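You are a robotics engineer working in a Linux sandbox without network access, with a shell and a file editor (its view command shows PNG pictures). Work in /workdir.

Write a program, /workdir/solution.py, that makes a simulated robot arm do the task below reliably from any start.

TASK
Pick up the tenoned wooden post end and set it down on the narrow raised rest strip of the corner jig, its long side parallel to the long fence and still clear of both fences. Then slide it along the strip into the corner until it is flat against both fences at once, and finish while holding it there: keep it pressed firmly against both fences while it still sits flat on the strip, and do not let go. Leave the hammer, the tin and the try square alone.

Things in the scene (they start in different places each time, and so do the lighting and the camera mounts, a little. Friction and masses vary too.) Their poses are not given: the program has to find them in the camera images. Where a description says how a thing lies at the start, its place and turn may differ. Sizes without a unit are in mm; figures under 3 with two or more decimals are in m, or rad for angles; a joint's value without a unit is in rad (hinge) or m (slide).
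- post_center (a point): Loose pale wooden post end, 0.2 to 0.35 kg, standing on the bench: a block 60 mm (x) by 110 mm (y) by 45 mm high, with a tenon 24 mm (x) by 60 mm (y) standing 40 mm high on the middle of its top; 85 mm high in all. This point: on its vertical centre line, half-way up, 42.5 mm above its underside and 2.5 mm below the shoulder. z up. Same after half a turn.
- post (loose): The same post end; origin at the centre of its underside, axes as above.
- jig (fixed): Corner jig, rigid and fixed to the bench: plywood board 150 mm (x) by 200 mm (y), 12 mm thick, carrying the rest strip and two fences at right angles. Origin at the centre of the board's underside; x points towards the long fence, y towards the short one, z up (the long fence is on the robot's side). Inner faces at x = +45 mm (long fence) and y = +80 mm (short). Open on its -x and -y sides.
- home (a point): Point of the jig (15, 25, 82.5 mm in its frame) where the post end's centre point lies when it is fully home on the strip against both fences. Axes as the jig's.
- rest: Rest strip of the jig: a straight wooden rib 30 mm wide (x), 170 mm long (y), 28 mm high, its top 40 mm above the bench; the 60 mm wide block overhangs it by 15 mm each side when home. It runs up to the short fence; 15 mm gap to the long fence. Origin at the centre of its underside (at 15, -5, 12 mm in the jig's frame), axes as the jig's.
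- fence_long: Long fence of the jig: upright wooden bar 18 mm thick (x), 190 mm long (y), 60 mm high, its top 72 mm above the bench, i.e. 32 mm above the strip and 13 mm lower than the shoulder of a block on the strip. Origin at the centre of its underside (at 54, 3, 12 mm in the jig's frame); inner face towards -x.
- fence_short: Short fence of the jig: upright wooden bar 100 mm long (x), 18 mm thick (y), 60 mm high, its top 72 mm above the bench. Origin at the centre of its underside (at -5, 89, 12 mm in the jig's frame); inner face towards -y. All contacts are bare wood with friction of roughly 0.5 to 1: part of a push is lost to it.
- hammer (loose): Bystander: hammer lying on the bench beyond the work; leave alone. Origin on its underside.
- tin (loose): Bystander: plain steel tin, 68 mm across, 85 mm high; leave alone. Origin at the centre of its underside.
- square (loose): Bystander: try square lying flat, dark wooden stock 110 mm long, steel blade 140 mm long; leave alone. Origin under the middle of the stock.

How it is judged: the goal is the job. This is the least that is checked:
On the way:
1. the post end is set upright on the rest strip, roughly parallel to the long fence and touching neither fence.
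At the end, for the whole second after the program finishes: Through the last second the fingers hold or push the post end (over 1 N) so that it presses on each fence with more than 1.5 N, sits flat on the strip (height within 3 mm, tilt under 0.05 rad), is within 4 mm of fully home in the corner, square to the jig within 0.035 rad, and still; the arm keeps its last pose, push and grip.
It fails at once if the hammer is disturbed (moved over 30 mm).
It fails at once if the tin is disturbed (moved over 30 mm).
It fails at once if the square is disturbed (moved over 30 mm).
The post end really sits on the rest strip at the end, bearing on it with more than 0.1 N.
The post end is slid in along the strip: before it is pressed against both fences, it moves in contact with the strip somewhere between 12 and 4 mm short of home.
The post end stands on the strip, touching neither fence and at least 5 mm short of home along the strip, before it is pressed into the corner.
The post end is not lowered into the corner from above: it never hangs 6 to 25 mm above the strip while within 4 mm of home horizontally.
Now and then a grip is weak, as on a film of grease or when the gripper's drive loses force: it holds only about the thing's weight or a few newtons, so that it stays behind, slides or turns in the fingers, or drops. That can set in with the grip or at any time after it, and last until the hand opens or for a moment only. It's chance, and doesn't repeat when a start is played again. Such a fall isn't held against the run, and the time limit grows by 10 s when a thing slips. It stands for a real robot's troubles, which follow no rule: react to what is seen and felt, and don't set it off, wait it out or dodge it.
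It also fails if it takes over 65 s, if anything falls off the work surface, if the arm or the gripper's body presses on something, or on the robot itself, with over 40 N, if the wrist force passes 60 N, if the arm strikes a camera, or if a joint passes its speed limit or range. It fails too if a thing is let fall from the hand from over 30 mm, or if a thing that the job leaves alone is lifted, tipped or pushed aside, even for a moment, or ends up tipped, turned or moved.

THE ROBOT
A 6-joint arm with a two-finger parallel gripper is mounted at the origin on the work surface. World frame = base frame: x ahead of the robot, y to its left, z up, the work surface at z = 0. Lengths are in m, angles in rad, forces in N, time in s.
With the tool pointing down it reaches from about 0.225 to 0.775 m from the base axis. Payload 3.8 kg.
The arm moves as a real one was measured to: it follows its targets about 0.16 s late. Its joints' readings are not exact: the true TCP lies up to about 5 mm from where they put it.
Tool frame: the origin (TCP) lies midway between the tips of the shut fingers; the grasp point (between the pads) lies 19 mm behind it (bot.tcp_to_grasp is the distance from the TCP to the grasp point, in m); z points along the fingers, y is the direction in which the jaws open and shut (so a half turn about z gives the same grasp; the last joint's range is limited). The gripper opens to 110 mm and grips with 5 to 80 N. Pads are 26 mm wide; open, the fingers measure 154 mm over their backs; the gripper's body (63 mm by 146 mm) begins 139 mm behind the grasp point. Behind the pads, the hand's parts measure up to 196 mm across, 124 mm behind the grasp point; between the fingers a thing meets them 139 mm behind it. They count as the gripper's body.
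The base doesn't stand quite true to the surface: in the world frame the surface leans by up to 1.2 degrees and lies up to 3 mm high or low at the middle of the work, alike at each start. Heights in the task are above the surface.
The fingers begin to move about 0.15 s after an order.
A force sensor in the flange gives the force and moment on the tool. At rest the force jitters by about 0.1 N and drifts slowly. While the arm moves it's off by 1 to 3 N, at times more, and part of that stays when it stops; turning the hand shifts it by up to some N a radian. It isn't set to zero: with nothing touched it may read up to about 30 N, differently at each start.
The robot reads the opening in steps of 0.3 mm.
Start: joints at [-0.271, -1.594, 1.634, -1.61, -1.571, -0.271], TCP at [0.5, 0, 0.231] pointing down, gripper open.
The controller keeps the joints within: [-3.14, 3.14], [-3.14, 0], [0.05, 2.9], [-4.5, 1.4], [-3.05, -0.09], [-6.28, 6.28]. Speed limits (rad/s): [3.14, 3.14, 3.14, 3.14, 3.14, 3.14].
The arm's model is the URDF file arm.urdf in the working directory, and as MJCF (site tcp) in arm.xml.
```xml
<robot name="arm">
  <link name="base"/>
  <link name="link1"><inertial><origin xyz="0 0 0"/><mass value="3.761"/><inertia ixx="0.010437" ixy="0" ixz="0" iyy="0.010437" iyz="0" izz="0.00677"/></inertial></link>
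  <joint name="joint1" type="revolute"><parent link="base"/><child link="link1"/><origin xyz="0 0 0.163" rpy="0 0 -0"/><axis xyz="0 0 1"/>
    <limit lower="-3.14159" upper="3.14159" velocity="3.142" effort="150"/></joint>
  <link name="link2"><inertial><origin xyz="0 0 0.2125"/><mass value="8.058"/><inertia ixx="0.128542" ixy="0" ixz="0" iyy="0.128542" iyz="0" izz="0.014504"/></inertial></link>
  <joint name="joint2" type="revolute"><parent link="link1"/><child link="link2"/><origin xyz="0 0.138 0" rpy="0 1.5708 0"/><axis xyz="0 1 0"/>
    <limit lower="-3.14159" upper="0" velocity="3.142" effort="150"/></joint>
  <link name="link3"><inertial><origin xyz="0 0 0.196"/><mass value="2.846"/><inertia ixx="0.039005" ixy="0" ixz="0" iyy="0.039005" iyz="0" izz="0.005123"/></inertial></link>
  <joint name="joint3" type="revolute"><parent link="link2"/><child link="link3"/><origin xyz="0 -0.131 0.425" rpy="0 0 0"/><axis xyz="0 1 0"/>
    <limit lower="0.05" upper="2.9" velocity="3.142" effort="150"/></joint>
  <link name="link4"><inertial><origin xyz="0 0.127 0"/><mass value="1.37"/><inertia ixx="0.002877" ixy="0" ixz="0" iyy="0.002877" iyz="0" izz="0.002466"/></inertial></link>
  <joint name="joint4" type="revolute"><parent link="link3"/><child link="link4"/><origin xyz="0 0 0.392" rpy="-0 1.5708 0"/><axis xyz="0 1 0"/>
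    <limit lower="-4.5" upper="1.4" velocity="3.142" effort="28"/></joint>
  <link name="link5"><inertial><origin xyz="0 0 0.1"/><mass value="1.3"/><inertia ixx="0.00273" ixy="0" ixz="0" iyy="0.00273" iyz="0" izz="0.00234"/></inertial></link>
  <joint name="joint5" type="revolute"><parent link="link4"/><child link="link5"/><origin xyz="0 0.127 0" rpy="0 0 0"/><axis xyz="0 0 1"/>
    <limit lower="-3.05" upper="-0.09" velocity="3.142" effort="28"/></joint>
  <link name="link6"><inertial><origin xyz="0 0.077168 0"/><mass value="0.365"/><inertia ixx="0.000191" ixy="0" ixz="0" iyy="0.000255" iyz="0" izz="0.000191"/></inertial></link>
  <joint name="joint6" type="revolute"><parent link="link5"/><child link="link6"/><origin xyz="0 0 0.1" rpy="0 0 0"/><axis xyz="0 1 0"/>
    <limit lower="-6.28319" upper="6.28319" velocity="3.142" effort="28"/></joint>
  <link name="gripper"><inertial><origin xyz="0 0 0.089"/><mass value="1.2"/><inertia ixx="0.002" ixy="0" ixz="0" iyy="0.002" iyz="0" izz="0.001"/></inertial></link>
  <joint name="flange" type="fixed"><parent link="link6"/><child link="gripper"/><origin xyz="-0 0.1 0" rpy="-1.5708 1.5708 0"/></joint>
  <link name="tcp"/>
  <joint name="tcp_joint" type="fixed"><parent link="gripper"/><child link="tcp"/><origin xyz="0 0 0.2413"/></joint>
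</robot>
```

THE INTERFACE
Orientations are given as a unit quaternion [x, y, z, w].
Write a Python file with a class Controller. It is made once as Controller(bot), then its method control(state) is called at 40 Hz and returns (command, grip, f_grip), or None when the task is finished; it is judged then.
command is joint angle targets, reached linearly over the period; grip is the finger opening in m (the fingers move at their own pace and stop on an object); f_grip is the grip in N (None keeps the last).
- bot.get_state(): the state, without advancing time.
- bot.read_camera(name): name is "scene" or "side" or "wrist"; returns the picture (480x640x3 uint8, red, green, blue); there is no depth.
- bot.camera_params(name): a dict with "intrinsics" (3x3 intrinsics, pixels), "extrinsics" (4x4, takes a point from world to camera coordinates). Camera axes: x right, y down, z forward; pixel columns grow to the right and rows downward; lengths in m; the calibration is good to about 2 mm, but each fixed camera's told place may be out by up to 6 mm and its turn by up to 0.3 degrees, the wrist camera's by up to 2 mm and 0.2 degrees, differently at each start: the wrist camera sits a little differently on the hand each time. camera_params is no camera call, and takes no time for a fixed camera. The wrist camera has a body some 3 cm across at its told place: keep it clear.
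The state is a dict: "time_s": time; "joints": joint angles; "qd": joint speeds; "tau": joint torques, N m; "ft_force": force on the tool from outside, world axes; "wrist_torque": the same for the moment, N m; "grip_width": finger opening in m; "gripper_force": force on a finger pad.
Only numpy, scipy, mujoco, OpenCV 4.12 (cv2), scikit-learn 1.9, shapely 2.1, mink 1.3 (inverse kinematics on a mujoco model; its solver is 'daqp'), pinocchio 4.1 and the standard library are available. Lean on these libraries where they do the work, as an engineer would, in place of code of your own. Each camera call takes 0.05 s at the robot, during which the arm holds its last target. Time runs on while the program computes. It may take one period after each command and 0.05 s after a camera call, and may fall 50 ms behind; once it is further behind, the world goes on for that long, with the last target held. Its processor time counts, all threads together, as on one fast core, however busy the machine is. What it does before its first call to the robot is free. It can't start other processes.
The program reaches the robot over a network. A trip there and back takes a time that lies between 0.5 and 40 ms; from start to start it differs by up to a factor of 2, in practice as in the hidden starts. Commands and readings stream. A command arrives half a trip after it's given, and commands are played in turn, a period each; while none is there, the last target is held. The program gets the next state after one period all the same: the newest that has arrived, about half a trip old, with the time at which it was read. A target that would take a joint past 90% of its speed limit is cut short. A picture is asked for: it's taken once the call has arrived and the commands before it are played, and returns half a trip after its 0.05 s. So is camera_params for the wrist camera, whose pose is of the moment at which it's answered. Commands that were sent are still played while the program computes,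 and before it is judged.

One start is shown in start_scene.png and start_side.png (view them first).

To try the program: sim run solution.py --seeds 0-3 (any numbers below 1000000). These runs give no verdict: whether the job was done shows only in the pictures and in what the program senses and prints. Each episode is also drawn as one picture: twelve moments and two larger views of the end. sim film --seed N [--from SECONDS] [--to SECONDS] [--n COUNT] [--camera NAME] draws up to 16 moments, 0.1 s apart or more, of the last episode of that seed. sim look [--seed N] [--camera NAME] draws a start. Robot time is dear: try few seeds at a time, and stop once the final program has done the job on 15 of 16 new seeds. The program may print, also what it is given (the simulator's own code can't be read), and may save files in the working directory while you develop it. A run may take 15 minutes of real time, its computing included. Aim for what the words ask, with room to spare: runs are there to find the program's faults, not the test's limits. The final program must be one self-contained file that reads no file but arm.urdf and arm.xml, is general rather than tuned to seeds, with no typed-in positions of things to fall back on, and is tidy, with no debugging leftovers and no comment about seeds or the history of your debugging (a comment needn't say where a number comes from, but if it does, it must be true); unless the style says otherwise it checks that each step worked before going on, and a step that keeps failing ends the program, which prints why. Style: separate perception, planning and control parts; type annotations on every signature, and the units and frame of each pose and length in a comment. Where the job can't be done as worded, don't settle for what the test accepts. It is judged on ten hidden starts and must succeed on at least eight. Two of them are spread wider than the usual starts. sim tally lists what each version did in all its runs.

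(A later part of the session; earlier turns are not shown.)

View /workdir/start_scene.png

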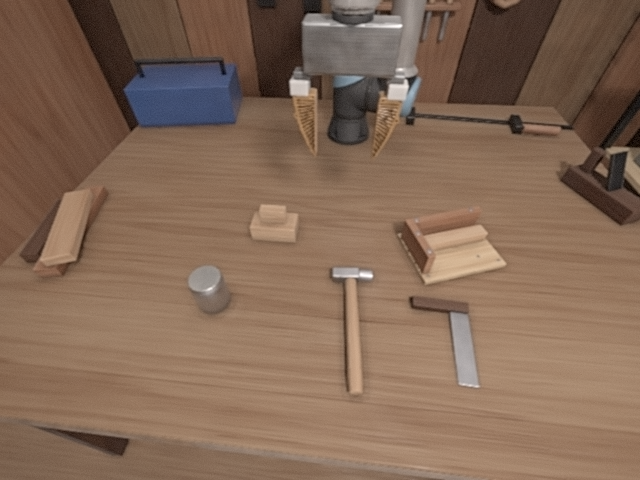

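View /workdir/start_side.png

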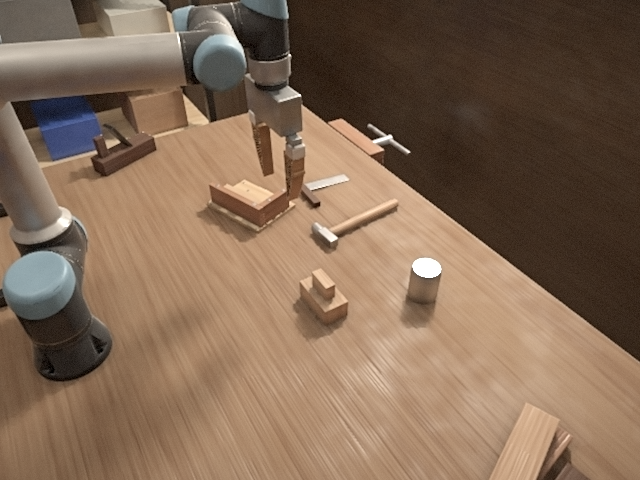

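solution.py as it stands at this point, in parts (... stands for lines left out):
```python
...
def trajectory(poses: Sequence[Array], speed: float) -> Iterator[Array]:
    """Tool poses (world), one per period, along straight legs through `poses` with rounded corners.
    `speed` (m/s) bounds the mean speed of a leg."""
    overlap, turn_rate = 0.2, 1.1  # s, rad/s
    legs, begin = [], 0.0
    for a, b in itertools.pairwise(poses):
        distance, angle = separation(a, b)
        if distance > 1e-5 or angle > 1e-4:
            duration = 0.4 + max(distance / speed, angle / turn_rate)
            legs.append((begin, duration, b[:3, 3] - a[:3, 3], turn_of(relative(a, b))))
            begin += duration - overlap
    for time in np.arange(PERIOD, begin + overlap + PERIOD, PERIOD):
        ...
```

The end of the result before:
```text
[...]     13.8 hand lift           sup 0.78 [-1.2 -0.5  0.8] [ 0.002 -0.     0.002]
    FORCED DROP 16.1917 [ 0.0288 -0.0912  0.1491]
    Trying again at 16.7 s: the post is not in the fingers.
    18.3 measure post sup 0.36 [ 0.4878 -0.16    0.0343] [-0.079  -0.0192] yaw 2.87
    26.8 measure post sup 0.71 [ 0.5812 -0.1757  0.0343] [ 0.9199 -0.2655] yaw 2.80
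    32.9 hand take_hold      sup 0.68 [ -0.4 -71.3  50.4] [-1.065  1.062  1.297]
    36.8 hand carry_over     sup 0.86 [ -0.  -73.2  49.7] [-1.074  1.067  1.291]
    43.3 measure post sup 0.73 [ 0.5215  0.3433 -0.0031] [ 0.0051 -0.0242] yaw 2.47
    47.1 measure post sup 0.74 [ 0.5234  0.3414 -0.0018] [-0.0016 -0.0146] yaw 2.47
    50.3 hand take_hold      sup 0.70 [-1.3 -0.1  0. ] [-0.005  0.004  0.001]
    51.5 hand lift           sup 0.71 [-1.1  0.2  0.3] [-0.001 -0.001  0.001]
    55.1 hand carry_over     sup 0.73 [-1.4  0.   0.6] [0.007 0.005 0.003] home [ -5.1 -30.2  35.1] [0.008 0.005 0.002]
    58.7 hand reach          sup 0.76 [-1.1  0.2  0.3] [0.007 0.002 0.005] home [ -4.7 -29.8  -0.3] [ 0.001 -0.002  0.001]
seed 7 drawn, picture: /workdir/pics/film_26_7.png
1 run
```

```bash
cd /workdir; python3 - <<'E'
exec(open('dev/ed.py').read())
rep("0.2, 1.1  #","0.2, 1.3  #")
rep("            duration = 0.4 + max(distance / speed, angle / turn_rate)\n","""            swing = abs(np.arctan2(b[1, 3], b[0, 3]) - np.arctan2(a[1, 3], a[0, 3]))  # rad, of the base
            duration = 0.4 + max(distance / speed, (angle + swing) / turn_rate)
""")
save()
E
awk 'length>120{print FILENAME": "FNR}' solution.py; wc -l solution.py; sed -n '130,165p;285,575p' solution.py
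```

```bash
cd /workdir; sed -n '576,$p' solution.py
```

```text
1102 solution.py

POST = Shape([(-30, -55, 0, 30, 55, 45),  # block
              (-12, -30, 45, 12, 30, 85)], spacing=0.004)  # tenon
JIG = Shape([(-75, -100, 0, 75, 100, 12),  # board
             (0, -90, 12, 30, 80, 40),  # rest strip
             (45, -92, 12, 63, 98, 72),  # long fence
             (-55, 80, 12, 45, 98, 72)], spacing=0.006)  # short fence
HAND_BULK = Shape([(-34, -75, -245, 34, 75, -156),  # tool frame: the gripper's body
                   (-100, -37, -236, -68, -5, -204)], spacing=1.0)  # the wrist camera
HOME = make_pose((0.015, 0.025, 0.040))  # m, jig frame: the post's pose when fully home
POST_MIDDLE = np.array([0, 0, 0.03])  # m, post frame
TENON_SIZE = np.array([0.024, 0.060, 0.040])  # m, post axes
HALF_TURN = make_pose(turn=(0, 0, np.pi))  # about its own z: changes neither the post nor a grasp
WRIST = np.array([0, 0, -0.3413])  # m, tool frame: where the last two joint axes meet
PAD_DEPTH = 0.019  # m, along the tool's z from the middle of the pads to the TCP


# ======================================================================================
# Perception
# ======================================================================================

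EDGE_CONTRAST = 0.06  # step in log brightness from which an edge counts as clear
GOOD_SUPPORT = 0.52  # share of a shape's edges that must be seen for a fit to be believed
# How far a fit may stray from its first guess: x, y, z (m), then turns about them (rad).
ON_BENCH = np.array([0.05, 0.05, 0.003, 0.01, 0.01, 0.5])  # world axes
CAMERA_ERROR = np.array([0.006, 0.006, 0.003, 0.005, 0.005, 0.02])  # world axes
FREE = np.array([0.02, 0.02, 0.02, 0.2, 0.2, 0.2])  # world axes
BETWEEN_JAWS = np.array([0.01, 0.001, 0.01, 0.02, 0.1, 0.005])  # tool axes


class View:
    """One calibrated picture, prepared for finding things by their edges and tint."""

    def __init__(self, image: Array, intrinsics: Array, extrinsics: Array, occluders: Sequence[Solid]) -> None:
        """`intrinsics` in px; `extrinsics` takes world points to the camera frame (m)."""
        self.projection = intrinsics @ extrinsics[:3]


def scan(shape: Shape, guesses: Sequence[Array], view: View, shifts: Array,
         others: Sequence[Solid]) -> list[Array]:
    """Move each guess (world) by that one of `shifts` (m, world) with which its edges match
    the picture best; returns the poses so found, best first."""
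    found = []
    for guess in guesses:
        points, pixels, normals = view.visible_edges(shape, guess, others)
        if len(pixels) < 20:
            continue
        centre = points.mean(axis=0)
        moves = view.project(centre + shifts) - view.project(centre)
        strength = view.contrast(pixels[::2] + moves[:, None], normals[::2])
        scores = np.mean(strength / (strength + 2 * EDGE_CONTRAST), axis=1)
        found.append((scores.max(), shifted(guess, shifts[scores.argmax()])))
    return [pose for _, pose in sorted(found, key=lambda item: -item[0])]


def level_grid(radius: float, step: float) -> Array:
    """Horizontal shifts (m, world) up to `radius` (m) each way, `step` (m) apart."""
    ticks = np.arange(-radius, radius + step / 2, step)
    return np.array(list(itertools.product(ticks, ticks, [0.0])))


def blanked(picture: Array, view: View, solids: Sequence[Solid]) -> Array:
    """The picture with the given solids and the view's occluders set to zero."""
    masks = [view.silhouette(shape, pose) for shape, pose in [*solids, *view.occluders]]
    return picture * (cv2.dilate(np.max(masks, axis=0), np.ones((7, 7), np.uint8)) == 0)


def unlike_bench(view: View) -> Array:
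    """How much each pixel's tint differs from the bench around it."""
    small = cv2.resize(view.tint, None, fx=1 / 8, fy=1 / 8, interpolation=cv2.INTER_AREA)
    return np.abs(view.tint - cv2.resize(ndimage.median_filter(small, 21), view.tint.shape[::-1]))


def unlike_before(view: View, before: View) -> Array:
    """How surely (0 to 1) each pixel has changed since an earlier picture of the same camera."""
    change = view.features - before.features
    change = cv2.GaussianBlur(change - np.median(change[::4, ::4], axis=(0, 1)), (0, 0), 1.0)
    power = np.sum(change ** 2, axis=2)
    return power / (power + EDGE_CONTRAST ** 2)


def strongest_spots(view: View, cue: Array) -> list[Array]:
    """The places (m, world) just above the bench at which the cue picture peaks, strongest first."""
    blurred = cv2.GaussianBlur(cue, (0, 0), 9)
    rows, columns = np.nonzero((blurred == ndimage.maximum_filter(blurred, 31)) & (blurred > 0))
    return [view.point_at((columns[i], rows[i]), 0.035) for i in np.argsort(-blurred[rows, columns])]


def outline_match(mask: Array, cue: Array) -> float:
    """Correlation of a silhouette with the cue picture, in and around the silhouette."""
    around = cv2.dilate(mask, np.ones((21, 21), np.uint8)) > 0
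    return float(np.corrcoef(mask[around], cue[around])[0, 1]) if cue[around].any() else 0.0


def ranked(shape: Shape, guesses: Sequence[Array], freedom: Array, view: View, cue: Array, witness: View,
           others: Sequence[Solid]) -> list[Array]:
    """Refine the guesses (world) in `view` and return the distinct results, likeliest first,
    going by their edges, by the view's cue picture and by a second camera, `witness`."""
    found = []
    for guess in guesses:
        fit = fit_edges(shape, guess, [view], freedom, others, reach=4.0)
        second = fit_edges(shape, fit.pose, [witness], CAMERA_ERROR, others, reach=8.0)
        outline = outline_match(view.silhouette(shape, fit.pose), cue)
        found.append((fit.support + outline + second.support / 2, fit.pose))
    distinct: list[Array] = []
    for _, pose in sorted(found, key=lambda item: -item[0]):
        if all(np.any(np.greater(separation(pose, other), (0.02, 0.3))) for other in distinct):
            distinct.append(pose)
    return distinct


def find_standing(shape: Shape, yaws: Array, view: View, witness: View, others: Sequence[Solid],
                  spot_count: int) -> list[Array]:
    """Poses (world) in which the shape may stand on the bench, headed near one of `yaws` (rad)."""
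    cue = blanked(unlike_bench(view), view, others)
    shifts = level_grid(0.02 + 0.2 * np.ptp(shape.corners[..., 1]), 0.004)
    guesses = []
    in_reach = [spot for spot in strongest_spots(view, cue) if spot[0] > 0.1 and 0.2 < np.hypot(*spot[:2]) < 0.82]
    for spot in in_reach[:spot_count]:
        guesses += scan(shape, [make_pose((*spot[:2], 0), (0, 0, yaw)) for yaw in yaws], view, shifts, others)[:2]
    return ranked(shape, guesses, ON_BENCH, view, cue, witness, others)


def resting_poses(jig: Array, spot: Array, count: int) -> list[Array]:
    """Ways (poses, world) in which the post can lie near `spot` (m, world), on the bench or on
    the jig at `jig` (world), found by letting a model of it fall."""
    def geoms(shape: Shape) -> str:
        return "".join('<geom type="box" pos="%f %f %f" size="%f %f %f"/>' % (*(low + high) / 2, *(high - low) / 2)
                       for low, high in shape.boxes)

    model = mujoco.MjModel.from_xml_string(
        f'<mujoco><option timestep="0.005"/><worldbody><geom type="plane" size="2 2 1"/>{geoms(JIG)}'
        f'<body><freejoint/>{geoms(POST)}</body></worldbody></mujoco>')
    data, random, poses = mujoco.MjData(model), np.random.default_rng(0), []
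    x, y, _ = transform(np.linalg.inv(jig), spot)
    for _ in range(count):
        turn = Rotation.from_euler("ZXZ", random.uniform(0, (2 * np.pi, 2.4, np.pi)))
        middle = random.normal((x, y, 0.13), (0.015, 0.015, 0))  # m, jig frame
        mujoco.mj_resetData(model, data)
        data.qpos = [*(middle - turn.apply(POST_MIDDLE)), *turn.as_quat(scalar_first=True)]
        mujoco.mj_step(model, data, nstep=110)
        poses.append(jig @ make_pose(data.qpos[:3], Rotation.from_quat(data.qpos[3:], scalar_first=True).as_rotvec()))
    return poses


def find_fallen(view: View, before: View, witness: View, jig: Array, stood: Array, lost: Array) -> list[Array]:
    """Poses (world) in which the post may lie, likeliest first. It had the pose `stood` in the
    picture `before` and was last known at `lost`; the jig is at `jig` (all world)."""
    others = [(JIG, jig)]
    cue = blanked(unlike_before(view, before), view, [])
    vacated = cv2.dilate(view.silhouette(POST, stood), np.ones((21, 21), np.uint8)) > 0
    cue[vacated] = np.minimum(unlike_bench(view)[vacated] / 0.03, 1)
    spots = [spot for spot in strongest_spots(view, cue) if np.linalg.norm(spot[:2] - lost[:2, 3]) < 0.25]
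    guesses = []
    for spot in spots[:2]:
        lying = []
        for pose in resting_poses(jig, spot, 200):
            middle = transform(pose, POST_MIDDLE)
            lying.append(shifted(pose, view.point_at(view.project(spot), middle[2]) - middle))
        ray = (spot - view.eye) / np.linalg.norm(spot - view.eye)
        depths = np.arange(-0.05, 0.05, 0.002)[:, None] * ray  # m, world: shifts that only the witness sees
        for pose in scan(POST, lying, view, level_grid(0.036, 0.004), [])[:14]:
            pose = fit_edges(POST, pose, [view], FREE, []).pose
            guesses += [fit_edges(POST, start, [view, witness], FREE, []).pose
                        for start in scan(POST, [pose], witness, depths, [])]
    possible = [pose for pose in guesses if not is_buried(POST, pose, others)]
    return ranked(POST, possible, CAMERA_ERROR, view, cue, witness, others)


def is_buried(shape: Shape, pose: Array, others: Sequence[Solid]) -> bool:
    """Whether the shape at `pose` (world) would reach well into the bench or into one of `others`."""
    core = transform(pose, 0.85 * shape.points + 0.15 * shape.points.mean(axis=0))
    return bool(core[:, 2].min() < -0.02
                or any(other.contains(transform(np.linalg.inv(at), core)).any() for other, at in others))


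def measure(shape: Shape, guesses: Sequence[Array], views: Sequence[View], others: Sequence[Solid]) -> Fit:
    """The shape's exact pose from close views, given rough poses (world) that it may have."""
    def refined(start: Array, reach: float) -> Fit:
        """The fit from `start` (world) with edges sought within `reach` (px); an impossible one has no support."""
        fit = fit_edges(shape, start, views, FREE, others, reach)
        return Fit(fit.pose, 0.0) if is_buried(shape, fit.pose, others) else fit

    starts = [start for view in views for start in scan(shape, guesses, view, level_grid(0.021, 0.0015), others)[:4]]
    best = best_fit([refined(start, 6.0) for start in [*guesses, *starts]])
    random = np.random.default_rng(0)
    for _ in range(20):  # a middling fit may have caught on wood grain or a shadow: shake it loose
        if not 0.45 < best.support < 0.7:
            break
        shake = make_pose(random.normal(0, 0.003, 3), random.normal(0, 0.07, 3))
        best = best_fit([best, refined(best.pose @ shake, 8.0)])
    return refined(best.pose, 4.5)


def levelled(pose: Array, normal: Array) -> Array:
    """The pose (world) of a standing thing, turned about its middle until its z lies along `normal` (world)."""
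    turn, _ = Rotation.align_vectors(normal @ pose[:3, :3], (0, 0, 1))
    return pose @ make_pose((0, 0, 0.045), turn.as_rotvec()) @ make_pose((0, 0, -0.045))


def registration(view: View, anchor: Solid, radius: float, others: Sequence[Solid]) -> Array:
    """A camera's error, of up to `radius` (m), near a thing of known pose: the transform (world)
    that takes points there to where the camera, as calibrated, sees them."""
    shape, pose = anchor
    starts = [pose, *scan(shape, [pose], view, level_grid(radius, 0.0015), others)]
    seen = best_fit([fit_edges(shape, start, [view], CAMERA_ERROR, others, 3.0) for start in starts])
    return seen.pose @ np.linalg.inv(pose)


def measure_in_hand(views: Sequence[View], tool: Array, expected: Array, others: Sequence[Solid]) -> Fit:
    """The post between the jaws of the tool at `tool` (world); it may have slid or swung in the
    plane of the pads from the pose `expected` (world)."""
    pivot = tool @ make_pose((0, 0, -PAD_DEPTH))
    unmoved = fit_edges(POST, expected, views, BETWEEN_JAWS, others, 3.0, pivot)
    swung = [pivot @ make_pose(turn=(0, swing, 0)) @ relative(pivot, expected) for swing in np.arange(-0.3, 0.31, 0.1)]
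    slides = itertools.product(np.arange(-0.015, 0.0151, 0.0015), [0], np.arange(-0.009, 0.034, 0.0015))
    shifts = np.array(list(slides)) @ tool[:3, :3].T
    starts = [start for view in views for start in scan(POST, swung, view, shifts, others)[:1]]
    moved = best_fit([fit_edges(POST, start, views, BETWEEN_JAWS, others, 4.0, pivot) for start in starts])
    return moved if moved.support > unmoved.support + 0.03 else unmoved


# ======================================================================================
# Planning
# ======================================================================================

# Tool in the post frame (m): jaws across the tenon, tips 5 mm over the shoulder, camera towards +y.
GRASP = np.array([[0, -1, 0, 0], [-1, 0, 0, 0], [0, 0, -1, 0.050], [0, 0, 0, 1]], float)
LEAD_IN = make_pose((0, 0, -0.05))  # m, tool frame: from here the fingers go straight onto the tenon
JAW_CLEARANCE = 0.022  # m by which the fingers open wider than the tenon
CARRY_HEIGHT = 0.100  # m above the bench of the carried post's lowest point: clears tin and fences
TRAVEL_HEIGHT = 0.150  # m, world z of the empty hand's TCP: clears a post standing on the strip
HOVER = 0.035  # m above its place at which the carried post stops: more than it can slide in the fingers
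SET_DOWN = np.array([-0.005, -0.030, 0.0])  # m from home, jig axes: where the post is set down
RUN_UP = np.array([-0.004, -0.016, 0.0])  # m from home, jig axes: the least that a slide starts from
NEAR_CORNER = np.array([-0.002, -0.002, 0.0])  # m from home, jig axes: the fences are felt for from here


class Kinematics:
    """Forward and inverse kinematics of the TCP."""

    def __init__(self) -> None:
        model = mujoco.MjModel.from_xml_path("arm.xml")
        self.configuration = mink.Configuration(model)
        self.task = mink.FrameTask("tcp", "site", position_cost=1.0, orientation_cost=0.5)
        self.limits = [mink.ConfigurationLimit(model, min_distance_from_limits=0.03)]

    def forward(self, joints: Array) -> Array:
        """Tool pose (world) at the joint angles (rad)."""
        self.configuration.update(joints)
        return self.configuration.get_transform_frame_to_world("tcp", "site").as_matrix()

    def inverse(self, tool: Array, near: Array) -> Optional[Array]:
        """Joint angles (rad) close to `near` (rad) that give the tool pose (world), if there are any."""
        self.configuration.update(near)
        self.task.set_target(mink.SE3.from_matrix(tool))
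        for _ in range(20):
            if np.linalg.norm(self.task.compute_error(self.configuration)) < 1e-6:
                return self.configuration.q.copy()
            step = mink.solve_ik(self.configuration, [self.task], 1.0, "daqp", damping=1e-5, limits=self.limits)
            self.configuration.integrate_inplace(step, 1.0)
        return None


def ease(share: float) -> float:
    """Minimum-jerk progress (0 to 1) after a share of the time."""
    share = min(max(share, 0.0), 1.0)
    return share ** 3 * (10 - 15 * share + 6 * share ** 2)


def trajectory(poses: Sequence[Array], speed: float) -> Iterator[Array]:
    """Tool poses (world), one per period, along straight legs through `poses` with rounded corners.
    `speed` (m/s) bounds the mean speed of a leg."""
    overlap, turn_rate = 0.2, 1.3  # s, rad/s
    legs, begin = [], 0.0
    for a, b in itertools.pairwise(poses):
        distance, angle = separation(a, b)
        if distance > 1e-5 or angle > 1e-4:
            swing = abs(np.arctan2(b[1, 3], b[0, 3]) - np.arctan2(a[1, 3], a[0, 3]))  # rad, of the base
            duration = 0.4 + max(distance / speed, (angle + swing) / turn_rate)
            legs.append((begin, duration, b[:3, 3] - a[:3, 3], turn_of(relative(a, b))))
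            begin += duration - overlap
    for time in np.arange(PERIOD, begin + overlap + PERIOD, PERIOD):
        pose = poses[0]
        for start, duration, shift, turn in legs:
            progress = ease((time - start) / duration)
            pose = shifted(pose @ make_pose(turn=progress * turn), progress * shift)
        yield pose


def aligned(post: Array, jig: Array) -> Array:
    """Of the post's two equivalent poses (world), the one headed more like the jig (world)."""
    return post if abs(yaw_of(relative(jig, post))) <= np.pi / 2 else post @ HALF_TURN


def overhead(tool: Array, height: float) -> Array:
    """The tool pose (world) made to point straight down, and lifted to world z = `height` (m) if it is lower."""
    straightening, _ = Rotation.align_vectors(-tool[2, :3], (0, 0, 1))
    return shifted(tool @ make_pose(turn=straightening.as_rotvec()), (0, 0, max(0.0, height - tool[2, 3])))


def viewpoints(centre: Array, yaw: float, height: float, tool: Array) -> list[Array]:
    """Two tool poses (world) at world z = `height` (m) for a stereo look at `centre` (m, world),
    headed for a grasp at `yaw` (rad): one to the side, near the present pose `tool`, then one above."""
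    frame = make_pose((*centre[:2], height - GRASP[2, 3]), (0, 0, yaw))
    aside = [frame @ shifted(GRASP, (x, y, 0)) for x in (-0.08, 0.08) for y in (-0.08, 0.04)]
    aside.sort(key=lambda pose: (not 0.3 < np.hypot(*pose[:2, 3]) < 0.75, separation(pose, tool)[0]))
    return [aside[0], frame @ GRASP]


def aloft(post: Array, jig: Array) -> Array:
    """The post pose (world) raised to carrying height; the jig (world) gives the bench."""
    lowest = transform(relative(jig, post), POST.corners)[..., 2].min()
    swing_room = 0.02 if tilt_of(post) > 0.3 else 0.0  # m
    return shifted(post, jig[:3, 2] * max(0.0, CARRY_HEIGHT + swing_room - lowest))


def carry_path(post: Array, goal: Array, grasp: Array, jig: Array) -> list[Array]:
    """Post poses (world) from `post` up, across and down to `goal`, held at `grasp` (post frame).
    At full stretch the post is drawn towards the base as it rises."""
    up = aloft(post, jig)
    for _ in range(10):
        if within_reach(up @ grasp) or np.hypot(*up[:2, 3]) < 0.5:
            break
        up = shifted(up, (*(-0.015 * up[:2, 3]), 0))
    return [up, aloft(goal, jig), goal]
```

```text

def stands_on_strip(post: Array, jig: Array) -> bool:
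    """Whether the post (world) stands squarely and safely on the strip of the jig (world)."""
    away = relative(jig @ HOME, post)
    x, y, z = away[:3, 3]
    return bool(-0.012 < x < 0.003 and -0.07 < y < 0.003 and abs(z) < 0.004
                and tilt_of(away) < 0.05 and abs(yaw_of(away)) < 0.06)


def grasp_width(grasp: Array) -> float:
    """The tenon's size (m) between the jaws of the tool at `grasp` (post frame)."""
    return float(TENON_SIZE[np.argmax(np.abs(grasp[:3, 1]))])


def within_reach(tool: Array) -> bool:
    """Whether the arm can take the tool pose (world) with its elbow still bent; lengths (m) as in arm.urdf."""
    wrist = transform(tool, WRIST)  # m, world
    radius = np.hypot(*wrist[:2])
    if radius < 0.2:
        return False
    lean = np.arctan2(tool[:2, 2] @ wrist[:2] / radius, -tool[2, 2])  # rad, of the tool in the arm's plane
    outward = np.sqrt(radius ** 2 - 0.134 ** 2) - 0.1 * np.cos(lean)  # m, from joint 2 to joint 4
    upward = wrist[2] - 0.163 - 0.1 * np.sin(lean)  # m, likewise
    return bool(np.hypot(outward, upward) < 0.808)


def hand_fits(tool: Array, hand: Shape, jig: Array) -> bool:
    """Whether the arm can bring the `hand` to the tool pose (world) with its fingers clear of the
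    bench and the jig (world), and its body and camera above everything on the bench."""
    to_jig = relative(jig, tool)
    points = transform(to_jig, hand.points)
    return bool(within_reach(tool @ LEAD_IN) and transform(to_jig, HAND_BULK.corners)[..., 2].min() > 0.09
                and points[:, 2].min() > 0.002 and not JIG.contains(points).any())


def approach_path(present: Array, tool: Array) -> list[Array]:
    """Tool poses (world) that lead from the pose `present` to the grasp `tool` along the fingers."""
    if np.linalg.norm(relative(tool, present)[:2, 3]) < 0.006 and separation(tool, present)[1] < 0.2:
        return [tool]
    return [overhead(tool @ LEAD_IN, present[2, 3]), tool @ LEAD_IN, tool]


def open_hand(grasp: Array) -> Shape:
    """The hand (tool frame) as it is opened for `grasp` (post frame)."""
    return hand_shape(grasp_width(grasp) + JAW_CLEARANCE, spacing=0.004)


def is_graspable(post: Array, jig: Array) -> bool:
    """Whether the usual grasp can be taken on the post (world) with the jig (world) where it is."""
    return tilt_of(post) < 0.6 and hand_fits(post @ GRASP, open_hand(GRASP), jig)


def righting_plan(post: Array, place: Array, jig: Array) -> tuple[Array, Array]:
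    """A slanted grasp (tool in the post frame) on the toppled post (world), and the pose (world)
    at `place` (world) in which to put it down: upright, or on an edge from which it settles
    upright. Prefers a steep hand, a deep grip and little turning."""
    def cost(tool: Array) -> float:
        """How awkward a tool pose (world) is."""
        stretch = abs(np.hypot(*transform(tool, WRIST)[:2]) - 0.55)  # m from the middle of the reach
        return (1 + tool[2, 2]) + 0.1 * separation(jig @ GRASP, tool)[1] + 0.5 * stretch

    places = [place @ make_pose(turn=(0, 0, yaw)) for yaw in np.arange(0, 2 * np.pi, np.pi / 6)]
    options = []
    for quarter in range(4):
        tenon = make_pose((0, 0, 0.071), (0, 0, quarter * np.pi / 2))  # m, post frame: where the tool aims
        hand = open_hand(tenon @ GRASP)
        for slant, depth in itertools.product(np.radians(np.arange(-80, 81, 10)), (PAD_DEPTH, 0.011, 0.004)):
            grasp = tenon @ make_pose(turn=(slant, 0, 0)) @ shifted(GRASP, (0, 0, -GRASP[2, 3] - depth))
            if not hand_fits(post @ grasp, hand, jig):
                continue
            lean = np.clip(slant, -np.pi / 3, np.pi / 3) - slant  # rad: what the hand's own tilt can't make up
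            stance = make_pose(turn=lean * tenon[:3, 0])
            stance[2, 3] = -transform(stance, POST.corners)[..., 2].min()
            options += [(cost(post @ grasp) + cost(goal @ grasp) + abs(lean) - 20 * depth, grasp, goal)
                        for goal in places @ stance
                        if hand_fits(goal @ grasp, hand, jig) and within_reach(aloft(goal, jig) @ grasp)]
    if not options:
        raise StepFailed("the post lies so that its tenon can't be gripped")
    return min(options, key=lambda option: option[0])[1:]


# ======================================================================================
# Control
# ======================================================================================

FULL_OPENING = 0.110  # m
LIGHT_GRIP, FIRM_GRIP = 10.0, 70.0  # N
PUSH_SIGNS = np.array([1, 1, -1])  # jig axes: towards the long fence, the short fence and the strip
PUSH_GAINS = np.array([3e-4, 3e-4, 1.8e-4])  # m/s per N of missing push
TWIST_GAIN = 0.02  # rad/s per N m about the tool's axis: lets the fences square the post up
SLIDING_LOAD = 6.0  # N on the strip while sliding
FINAL_PUSH = np.array([13.0, 12.0, 14.0])  # N on the long fence, the short fence and the strip


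class Arm:
    """Moves the tool, works the gripper and reads the robot's senses."""

    def __init__(self, bot: Any) -> None:
        self.bot = bot
        self.kinematics = Kinematics()
        self.states: deque[dict[str, Any]] = deque([bot.get_state()], maxlen=8)
        self.joints = np.array(self.state["joints"])  # rad, as last commanded
        self.target = self.tool  # world, as last commanded
        self.opening, self.grip = FULL_OPENING, LIGHT_GRIP  # m, N

    @property
    def state(self) -> dict[str, Any]:
        """The newest readings."""
        return self.states[-1]

    @property
    def tool(self) -> Array:
        """The tool pose (world) by the joints' readings."""
        return self.kinematics.forward(np.array(self.state["joints"]))

    def mean(self, name: str, periods: int) -> Array:
        """A reading averaged over the last few periods."""
        return np.mean([state[name] for state in list(self.states)[-periods:]], axis=0)

    def look(self, camera: str) -> View:
        """Take a picture."""
        image, params = self.bot.read_camera(camera), self.bot.camera_params(camera)
        hand = hand_shape(self.state["grip_width"]), self.tool
        return View(image, np.array(params["intrinsics"]), np.array(params["extrinsics"]), [hand])

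    def command(self, tool: Array) -> Command:
        """The command for a tool pose (world) next to the last one."""
        joints = self.kinematics.inverse(tool, self.joints)
        if joints is None or np.abs(joints - self.joints).max() > 0.1:
            raise StepFailed("the arm can't follow the path")
        self.joints, self.target = joints, tool
        return joints, self.opening, self.grip

    def hold(self, duration: float) -> Steps:
        """Keep the target for `duration` (s)."""
        for _ in range(round(duration / PERIOD)):
            yield self.command(self.target)

    def move(self, poses: Sequence[Array], speed: float = 0.3, check: Optional[Callable[[], None]] = None) -> Steps:
        """Go through tool poses (world) in free space at `speed` (m/s) and come to rest."""
        at_rest = self.mean("ft_force", 4)
        for pose in trajectory([self.target, *poses], speed):
            if np.linalg.norm(self.mean("ft_force", 2) - at_rest) > 22:
                yield self.command(self.tool)
                raise StepFailed("the hand met something on its way")
            if check:
                check()
            yield self.command(pose)
        yield from self.hold(0.35)

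    def open(self, opening: float) -> Steps:
        """Open the fingers to `opening` (m)."""
        self.opening = opening
        yield from self.hold(0.45)

    def close_on(self, width: float) -> Steps:
        """Grip a standing thing `width` (m) wide without tipping it: cage it loosely, give way to
        whichever finger touches it, and only then squeeze."""
        free = self.mean("wrist_torque", 6)
        self.grip = LIGHT_GRIP
        for self.opening in np.linspace(width + 0.008, width + 0.001, 14):
            yield self.command(self.target)
        yield from self.hold(0.25)
        for _ in range(40):
            # The moment is a cleaner reading than the force; the pads lie 0.22 m from the sensor.
            side_force = -(self.mean("wrist_torque", 2) - free) @ self.target[:3, 0] / 0.22  # N, tool y
            if abs(side_force) < 0.3:
                break
            yield self.command(self.target @ make_pose((0, np.sign(side_force) * 0.003 * PERIOD, 0)))
        for self.opening in np.linspace(width, width - 0.004, 6):
            yield self.command(self.target)
        self.opening = 0.0
        for self.grip in np.linspace(LIGHT_GRIP, FIRM_GRIP, 8):
            yield self.command(self.target)
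        yield from self.hold(0.3)


class Pusher:
    """Feels for the jig and pushes on it. A push is the force (N) that the hand puts towards the
    long fence, the short fence and the strip, counted from the moment the pusher is made."""

    def __init__(self, arm: Arm, jig: Array, check: Callable[[], None]) -> None:
        """`jig` is the jig's pose (world); `check` is called each period and may raise."""
        self.arm, self.check = arm, check
        self.directions = jig[:3, :3] * PUSH_SIGNS  # world, one per column
        self.zero = arm.mean("ft_force", 6)  # N, world
        self.zero_moment = arm.mean("wrist_torque", 6)  # N m, world

    def push(self, periods: int = 2) -> Array:
        """The push (N), averaged over the last few periods."""
        return (self.zero - self.arm.mean("ft_force", periods)) @ self.directions

    def step(self, wanted: Sequence[float], advance: Sequence[float] = (0, 0, 0), twist: float = 0.0) -> Command:
        """One period towards the `wanted` push (N; nan leaves a direction alone), while moving by
        `advance` (m, push directions) and turning by `twist` (rad) about the tool's axis."""
        self.check()
        if np.linalg.norm(self.push()) > 40:
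            raise StepFailed("the push grew too hard")
        velocity = np.clip(PUSH_GAINS * np.nan_to_num(wanted - self.push()), -0.004, 0.004)  # m/s
        shift = self.directions @ (velocity * PERIOD + advance)
        twist += TWIST_GAIN * PERIOD * (self.arm.mean("wrist_torque", 2) - self.zero_moment) @ self.arm.target[:3, 2]
        return self.arm.command(shifted(self.arm.target, shift) @ make_pose(turn=(0, 0, twist)))

    def touch_down(self, gap: float) -> Steps:
        """Sink until the post's weight is borne, slowing down as the expected `gap` (m) closes."""
        slow, fast = 0.005, 0.03  # m/s
        while gap > -0.010:
            speed = float(np.clip((gap - 0.001) / 0.25, slow, fast))
            if self.push(1)[2] < 2.5 + 80 * speed:  # the sensor errs more the faster the arm moves
                sink = speed * PERIOD
            else:
                sink = -0.12 * speed  # takes back most of the arm's lag
            yield self.step([np.nan] * 3, (0, 0, sink))
            gap -= sink
            if sink < 0:
                if speed == slow:
                    return
                fast = slow
                yield from self.arm.hold(0.25)
        raise StepFailed("nothing was felt under the post")

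    def slide(self, shift: Array) -> Steps:
        """Move by `shift` (m, jig x and y), bearing lightly on the strip."""
        periods = round((0.4 + np.linalg.norm(shift) / 0.02) / PERIOD)
        for share in np.diff([ease(i / periods) for i in range(periods + 1)]):
            yield self.step((np.nan, np.nan, SLIDING_LOAD), (*(share * shift), 0))

    def reach(self, wanted: Sequence[float], timeout: float = 5.0) -> Steps:
        """Give or advance until the push has settled at `wanted` (N), within `timeout` (s)."""
        settled = 0
        for _ in range(round(timeout / PERIOD)):
            settled = settled + 1 if np.nanmax(np.abs(wanted - self.push())) < 1.5 else 0
            if settled > 5:
                return
            yield self.step(wanted)
        raise StepFailed(f"the push stayed at {self.push().round(1)} N")

    def seat(self, wanted: Sequence[float]) -> Steps:
        """Build up the `wanted` push (N) under a small, dying twist. That frees the friction, which
        could otherwise bear one contact's whole share and leave it without pressure."""
        share = np.linspace(0, 1, round(2.0 / PERIOD))
        twist = 0.04 * np.sin(np.pi * share) * (1 - share) * np.sin(6 * np.pi * share)  # rad
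        for change in np.diff(twist):
            yield self.step(wanted, twist=change)
        yield from self.reach(wanted)


# ======================================================================================
# The job
# ======================================================================================

ATTEMPTS = 5
TIME_LIMIT, SLIP_ALLOWANCE = 65.0, 10.0  # s
SHORTEST_RETRY = 19.0  # s: with less time left, letting go of the post can't lead anywhere
FIXED_CAMERAS = ("scene", "side")


class Job:
    """The order of the steps, the checks between them and the way back from a failed one."""

    def __init__(self, arm: Arm) -> None:
        self.arm = arm
        self.rest = arm.tool  # world: the tool pose from which the fixed cameras have a free view
        self.first_views = [arm.look(camera) for camera in FIXED_CAMERAS]
        self.anchors: list[tuple[Array, list[Array]]] = []  # a pose, and the fixed cameras' errors there (world)
        self.jig = self.post = self.stood = np.eye(4)  # world; `stood` is where the post began
        self.grasp = GRASP  # tool in the post frame
        self.on_strip = False  # whether the strip bears the post

    def run(self) -> Steps:
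        """The whole job."""
        deadline = TIME_LIMIT
        try:
            yield from self.find_things()
            for attempt in range(1, ATTEMPTS + 1):
                try:
                    yield from self.attempt()
                    return
                except StepFailed as failure:
                    now = self.arm.state["time_s"]
                    if isinstance(failure, Slipped):
                        deadline = TIME_LIMIT + SLIP_ALLOWANCE
                    if attempt == ATTEMPTS or now > deadline - SHORTEST_RETRY:
                        raise StepFailed(f"{failure}, in attempt {attempt} at {now:.0f} s") from failure
                    print(f"Trying again at {now:.1f} s: {failure}.")
                yield from self.recover()
        except StepFailed as failure:
            print(f"Giving up: {failure}.")

    def attempt(self) -> Steps:
        """From the open hand over the measured post to the post held in the corner."""
        self.on_strip = stands_on_strip(self.post, self.jig)
        if not is_graspable(self.post, self.jig):
            yield from self.stand_up()
        yield from self.reach_for(GRASP)
        if self.on_strip:
            pusher = Pusher(self.arm, self.jig, self.check_pressing)
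            yield from self.take_hold()
        else:
            yield from self.take_hold()
            yield from self.lift()
            yield from self.carry_over(self.jig @ shifted(HOME, SET_DOWN))
            pusher = Pusher(self.arm, self.jig, self.check_held)
            yield from pusher.touch_down(HOVER)
            self.on_strip = True
        yield from self.slide_home(pusher)
        self.check_home(pusher)

    # ---- finding things

    def find_things(self) -> Steps:
        """Find the jig and the post with the fixed cameras, then measure both from close by."""
        scene, side = self.first_views
        jigs = find_standing(JIG, np.pi + np.arange(-1.5, 1.51, 0.1), scene, side, [], spot_count=5)
        self.jig = yield from self.confirm("jig", JIG, jigs, [])
        others = [(JIG, self.jig)]
        posts = find_standing(POST, np.arange(0, np.pi, 0.15), scene, side, others, spot_count=10)
        post = yield from self.confirm("post", POST, [aligned(pose, self.jig) for pose in posts], others)
        bench_normal = 0.7 * self.jig[:3, 2] + 0.3 * post[:3, 2]  # the larger thing shows its tilt better
        self.jig = levelled(self.jig, bench_normal)
        self.post = self.stood = levelled(post, bench_normal)
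        self.anchors = [(pose, [registration(view, (shape, pose), 0.024, []) for view in self.first_views])
                        for shape, pose in [(JIG, self.jig), (POST, self.post)]]

    def fixed_views(self) -> list[View]:
        """Pictures from the fixed cameras, corrected for the neighbourhood of the post."""
        _, errors = min(self.anchors, key=lambda anchor: separation(anchor[0], self.post)[0])
        return [self.arm.look(camera).corrected(error) for camera, error in zip(FIXED_CAMERAS, errors)]

    def confirm(self, name: str, shape: Shape, candidates: Sequence[Array], others: Sequence[Solid],
                more_views: Sequence[View] = ()) -> Steps:
        """Look closely at the candidate poses (world) in turn; returns the first that proves right, refined."""
        for _ in range(3):
            if not candidates:
                break
            first = candidates[0]
            near = [pose for pose in candidates if separation(pose, first)[0] < 0.1]
            candidates = [pose for pose in candidates if separation(pose, first)[0] >= 0.1]
            corners = transform(first, shape.corners).reshape(-1, 3)
            height = max(TRAVEL_HEIGHT, corners[:, 2].max() + 0.025)
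            yaw = yaw_of(first if tilt_of(first) < 0.5 else self.jig)
            views = list(more_views)
            for tool in viewpoints(corners.mean(axis=0), yaw, height, self.arm.target):
                yield from self.arm.move([overhead(self.arm.target, height), tool])
                views.append(self.arm.look("wrist"))
            fit = measure(shape, near[:8], views, others)
            if fit.support > GOOD_SUPPORT:
                return fit.pose
        raise StepFailed(f"the {name} was not found")

    def held_post(self) -> Array:
        """The pose (world) of the post in the hand, as last measured."""
        return self.arm.tool @ np.linalg.inv(self.grasp)

    def measure_grasp(self) -> tuple[float, float]:
        """Measure the post in the hand; returns how far it has slid (m) and turned (rad) there."""
        views, tool = [*self.fixed_views(), self.arm.look("wrist")], self.arm.tool
        expected = self.held_post()
        fit = measure_in_hand(views, tool, expected, [(JIG, self.jig)])
        if fit.support < GOOD_SUPPORT / 2:
            raise StepFailed("the post can't be seen in the hand")
        self.grasp = relative(fit.pose, tool)
        return separation(expected, fit.pose)

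    # ---- checks

    def is_held(self) -> bool:
        """Whether the fingers are shut on something as wide as the tenon."""
        return self.arm.opening == 0 and abs(self.arm.state["grip_width"] - grasp_width(self.grasp)) < 0.007

    def check_held(self) -> None:
        """The post must be between the fingers."""
        if not self.is_held():
            raise Slipped("the post is not in the fingers")
        self.post = self.held_post()

    def check_firm(self) -> None:
        """The post must be gripped with the force that was ordered."""
        self.check_held()
        if self.arm.mean("gripper_force", 2) < 0.9 * FIRM_GRIP:
            raise Slipped("the grip went weak")

    def check_pressing(self) -> None:
        """The hand must not travel further than the jig lets the post go."""
        self.check_firm()
        if np.max(relative(self.jig @ HOME, self.post)[:3, 3] * PUSH_SIGNS) > 0.005:
            raise Slipped("the post gave way in the fingers")

    def check_home(self, pusher: Pusher) -> None:
        """The post must be seen flat and square in the corner, and felt to press there."""
        views, wrist, jig = self.fixed_views(), self.arm.look("wrist"), (JIG, self.jig)
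        # The push bends the arm, so the wrist camera too is referred to the jig.
        views.append(wrist.corrected(registration(wrist, jig, 0.003, [(POST, self.post)])))
        seen = measure_in_hand(views, self.arm.tool, self.post, [jig])
        distance, angle = separation(self.jig @ HOME, seen.pose)
        if distance > 0.003 or angle > 0.03:
            raise StepFailed(f"the post is {1000 * distance:.1f} mm and {angle:.3f} rad from home")
        self.arm.states.append(self.arm.bot.get_state())
        self.check_firm()
        if np.any(pusher.push(1) < 0.7 * FINAL_PUSH):
            raise StepFailed("the push faded")
        print(f"Done: the post is seen {1000 * distance:.1f} mm and {angle:.3f} rad from home; the push on the "
              f"long fence, short fence and strip is {pusher.push(4).round(1)} N.")

    # ---- handling the post

    def move_post(self, poses: Sequence[Array], speed: float, check: Callable[[], None]) -> Steps:
        """Take the held post through poses (world) at `speed` (m/s)."""
        yield from self.arm.move([pose @ self.grasp for pose in poses], speed, check)

    def reach_for(self, grasp: Array) -> Steps:
        """Bring the open fingers around the tenon, the tool at `grasp` (post frame)."""
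        self.grasp = grasp
        self.arm.opening = grasp_width(grasp) + JAW_CLEARANCE
        yield from self.arm.move(approach_path(self.arm.target, self.post @ grasp), 0.15)

    def take_hold(self) -> Steps:
        """Grip the tenon and see how it sits in the hand."""
        yield from self.arm.close_on(grasp_width(self.grasp))
        self.grasp = relative(self.post, self.arm.tool)
        self.check_firm()
        self.measure_grasp()

    def lift(self) -> Steps:
        """Raise the post a little and see that it comes along."""
        yield from self.move_post([shifted(self.held_post(), (0, 0, 0.012))], 0.1, self.check_firm)
        slid, turned = self.measure_grasp()
        if slid > 0.005 or turned > 0.08:
            raise Slipped("the post slid in the fingers as it was lifted")

    def carry_over(self, place: Array) -> Steps:
        """Bring the post to hover over the pose `place` (world), allowing for any slip on the way."""
        hover = shifted(place, HOVER * self.jig[:3, 2])
        yield from self.move_post(carry_path(self.held_post(), hover, self.grasp, self.jig), 0.3, self.check_held)
        self.measure_grasp()
        yield from self.move_post([hover], 0.1, self.check_held)

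    def slide_home(self, pusher: Pusher) -> Steps:
        """Slide along the strip to the short fence, across to the long one, and press into the corner."""
        pusher.check = self.check_pressing
        yield from pusher.reach((np.nan, np.nan, SLIDING_LOAD))
        self.measure_grasp()
        slid, turned = separation(GRASP, self.grasp)
        if slid > 0.008 or turned > 0.04:
            raise Slipped("the post has shifted in the fingers")
        if not stands_on_strip(self.held_post(), self.jig):
            raise StepFailed("the post does not stand on the strip")
        away = relative(self.jig @ HOME, self.held_post())[:3, 3]
        if away[1] > RUN_UP[1]:
            yield from pusher.slide((RUN_UP - away)[:2])
            away = RUN_UP
        yield from pusher.slide((NEAR_CORNER - away)[:2])
        yield from pusher.reach((np.nan, 11.0, SLIDING_LOAD))
        yield from pusher.reach((15.0, 5.0, SLIDING_LOAD))
        yield from pusher.seat(FINAL_PUSH)

    # ---- recovery

    def stand_up(self) -> Steps:
        """Put a toppled post upright where it stood at first."""
        grasp, goal = righting_plan(self.post, self.stood, self.jig)
        yield from self.reach_for(grasp)
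        yield from self.take_hold()
        yield from self.carry_over(goal)
        yield from self.recover()
        if not is_graspable(self.post, self.jig):
            raise StepFailed("the post did not stay upright")

    def put_down(self) -> Steps:
        """Take the push off a post that is pressed on the strip, or lower a hanging one until it is borne."""
        if self.on_strip:
            yield from self.arm.move([self.arm.tool])
            return
        gap = transform(relative(self.jig, self.held_post()), POST.corners)[..., 2].min()  # m, to the bench
        if gap > 0.003:
            yield from self.arm.hold(0.3)
            yield from Pusher(self.arm, self.jig, self.check_held).touch_down(gap)

    def recover(self) -> Steps:
        """Let go of the post where it is borne, and measure it again wherever it is."""
        try:
            if self.is_held():
                yield from self.put_down()
        except StepFailed as failure:
            print(f"While putting the post down: {failure}.")
        yield from self.arm.open(grasp_width(self.grasp) + JAW_CLEARANCE)
        withdrawn = self.arm.target @ LEAD_IN
        yield from self.arm.move([withdrawn, overhead(withdrawn, TRAVEL_HEIGHT)])
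        self.arm.opening = FULL_OPENING
        try:
            post = yield from self.find_released_post()
        except StepFailed:
            post = yield from self.find_fallen_post()
        post = aligned(post, self.jig)
        self.post = levelled(post, self.jig[:3, 2]) if tilt_of(relative(self.jig, post)) < 0.04 else post

    def find_released_post(self) -> Steps:
        """The post's pose (world), if it stands on the bench or the strip where it left the hand."""
        others = [(JIG, self.jig)]
        left = relative(self.jig, aligned(self.post, self.jig))
        upright = [self.jig @ make_pose((*left[:2, 3], z), (0, 0, yaw_of(left))) for z in (0, HOME[2, 3])]
        fixed = self.fixed_views()
        fit = measure(POST, upright, [*fixed, self.arm.look("wrist")], others)
        poses = [fit.pose] if fit.support > GOOD_SUPPORT else []
        return (yield from self.confirm("post", POST, poses, others, fixed))

    def find_fallen_post(self) -> Steps:
        """The post's pose (world), found by what has changed on the bench since the start."""
        yield from self.arm.move([self.rest])
        scene, side = self.fixed_views()
        poses = [aligned(pose, self.jig)
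                 for pose in find_fallen(scene, self.first_views[0], side, self.jig, self.stood, self.post)]
        return (yield from self.confirm("post", POST, poses, [(JIG, self.jig)], [scene, side]))


class Controller:
    """The interface to the robot: plays the job one period at a time."""

    def __init__(self, bot: Any) -> None:
        cv2.setNumThreads(1)
        self.arm = Arm(bot)
        self.steps = Job(self.arm).run()

    def control(self, state: dict[str, Any]) -> Optional[Command]:
        """The next command, or None once the job has ended."""
        self.arm.states.append(state)
        return next(self.steps, None)
```

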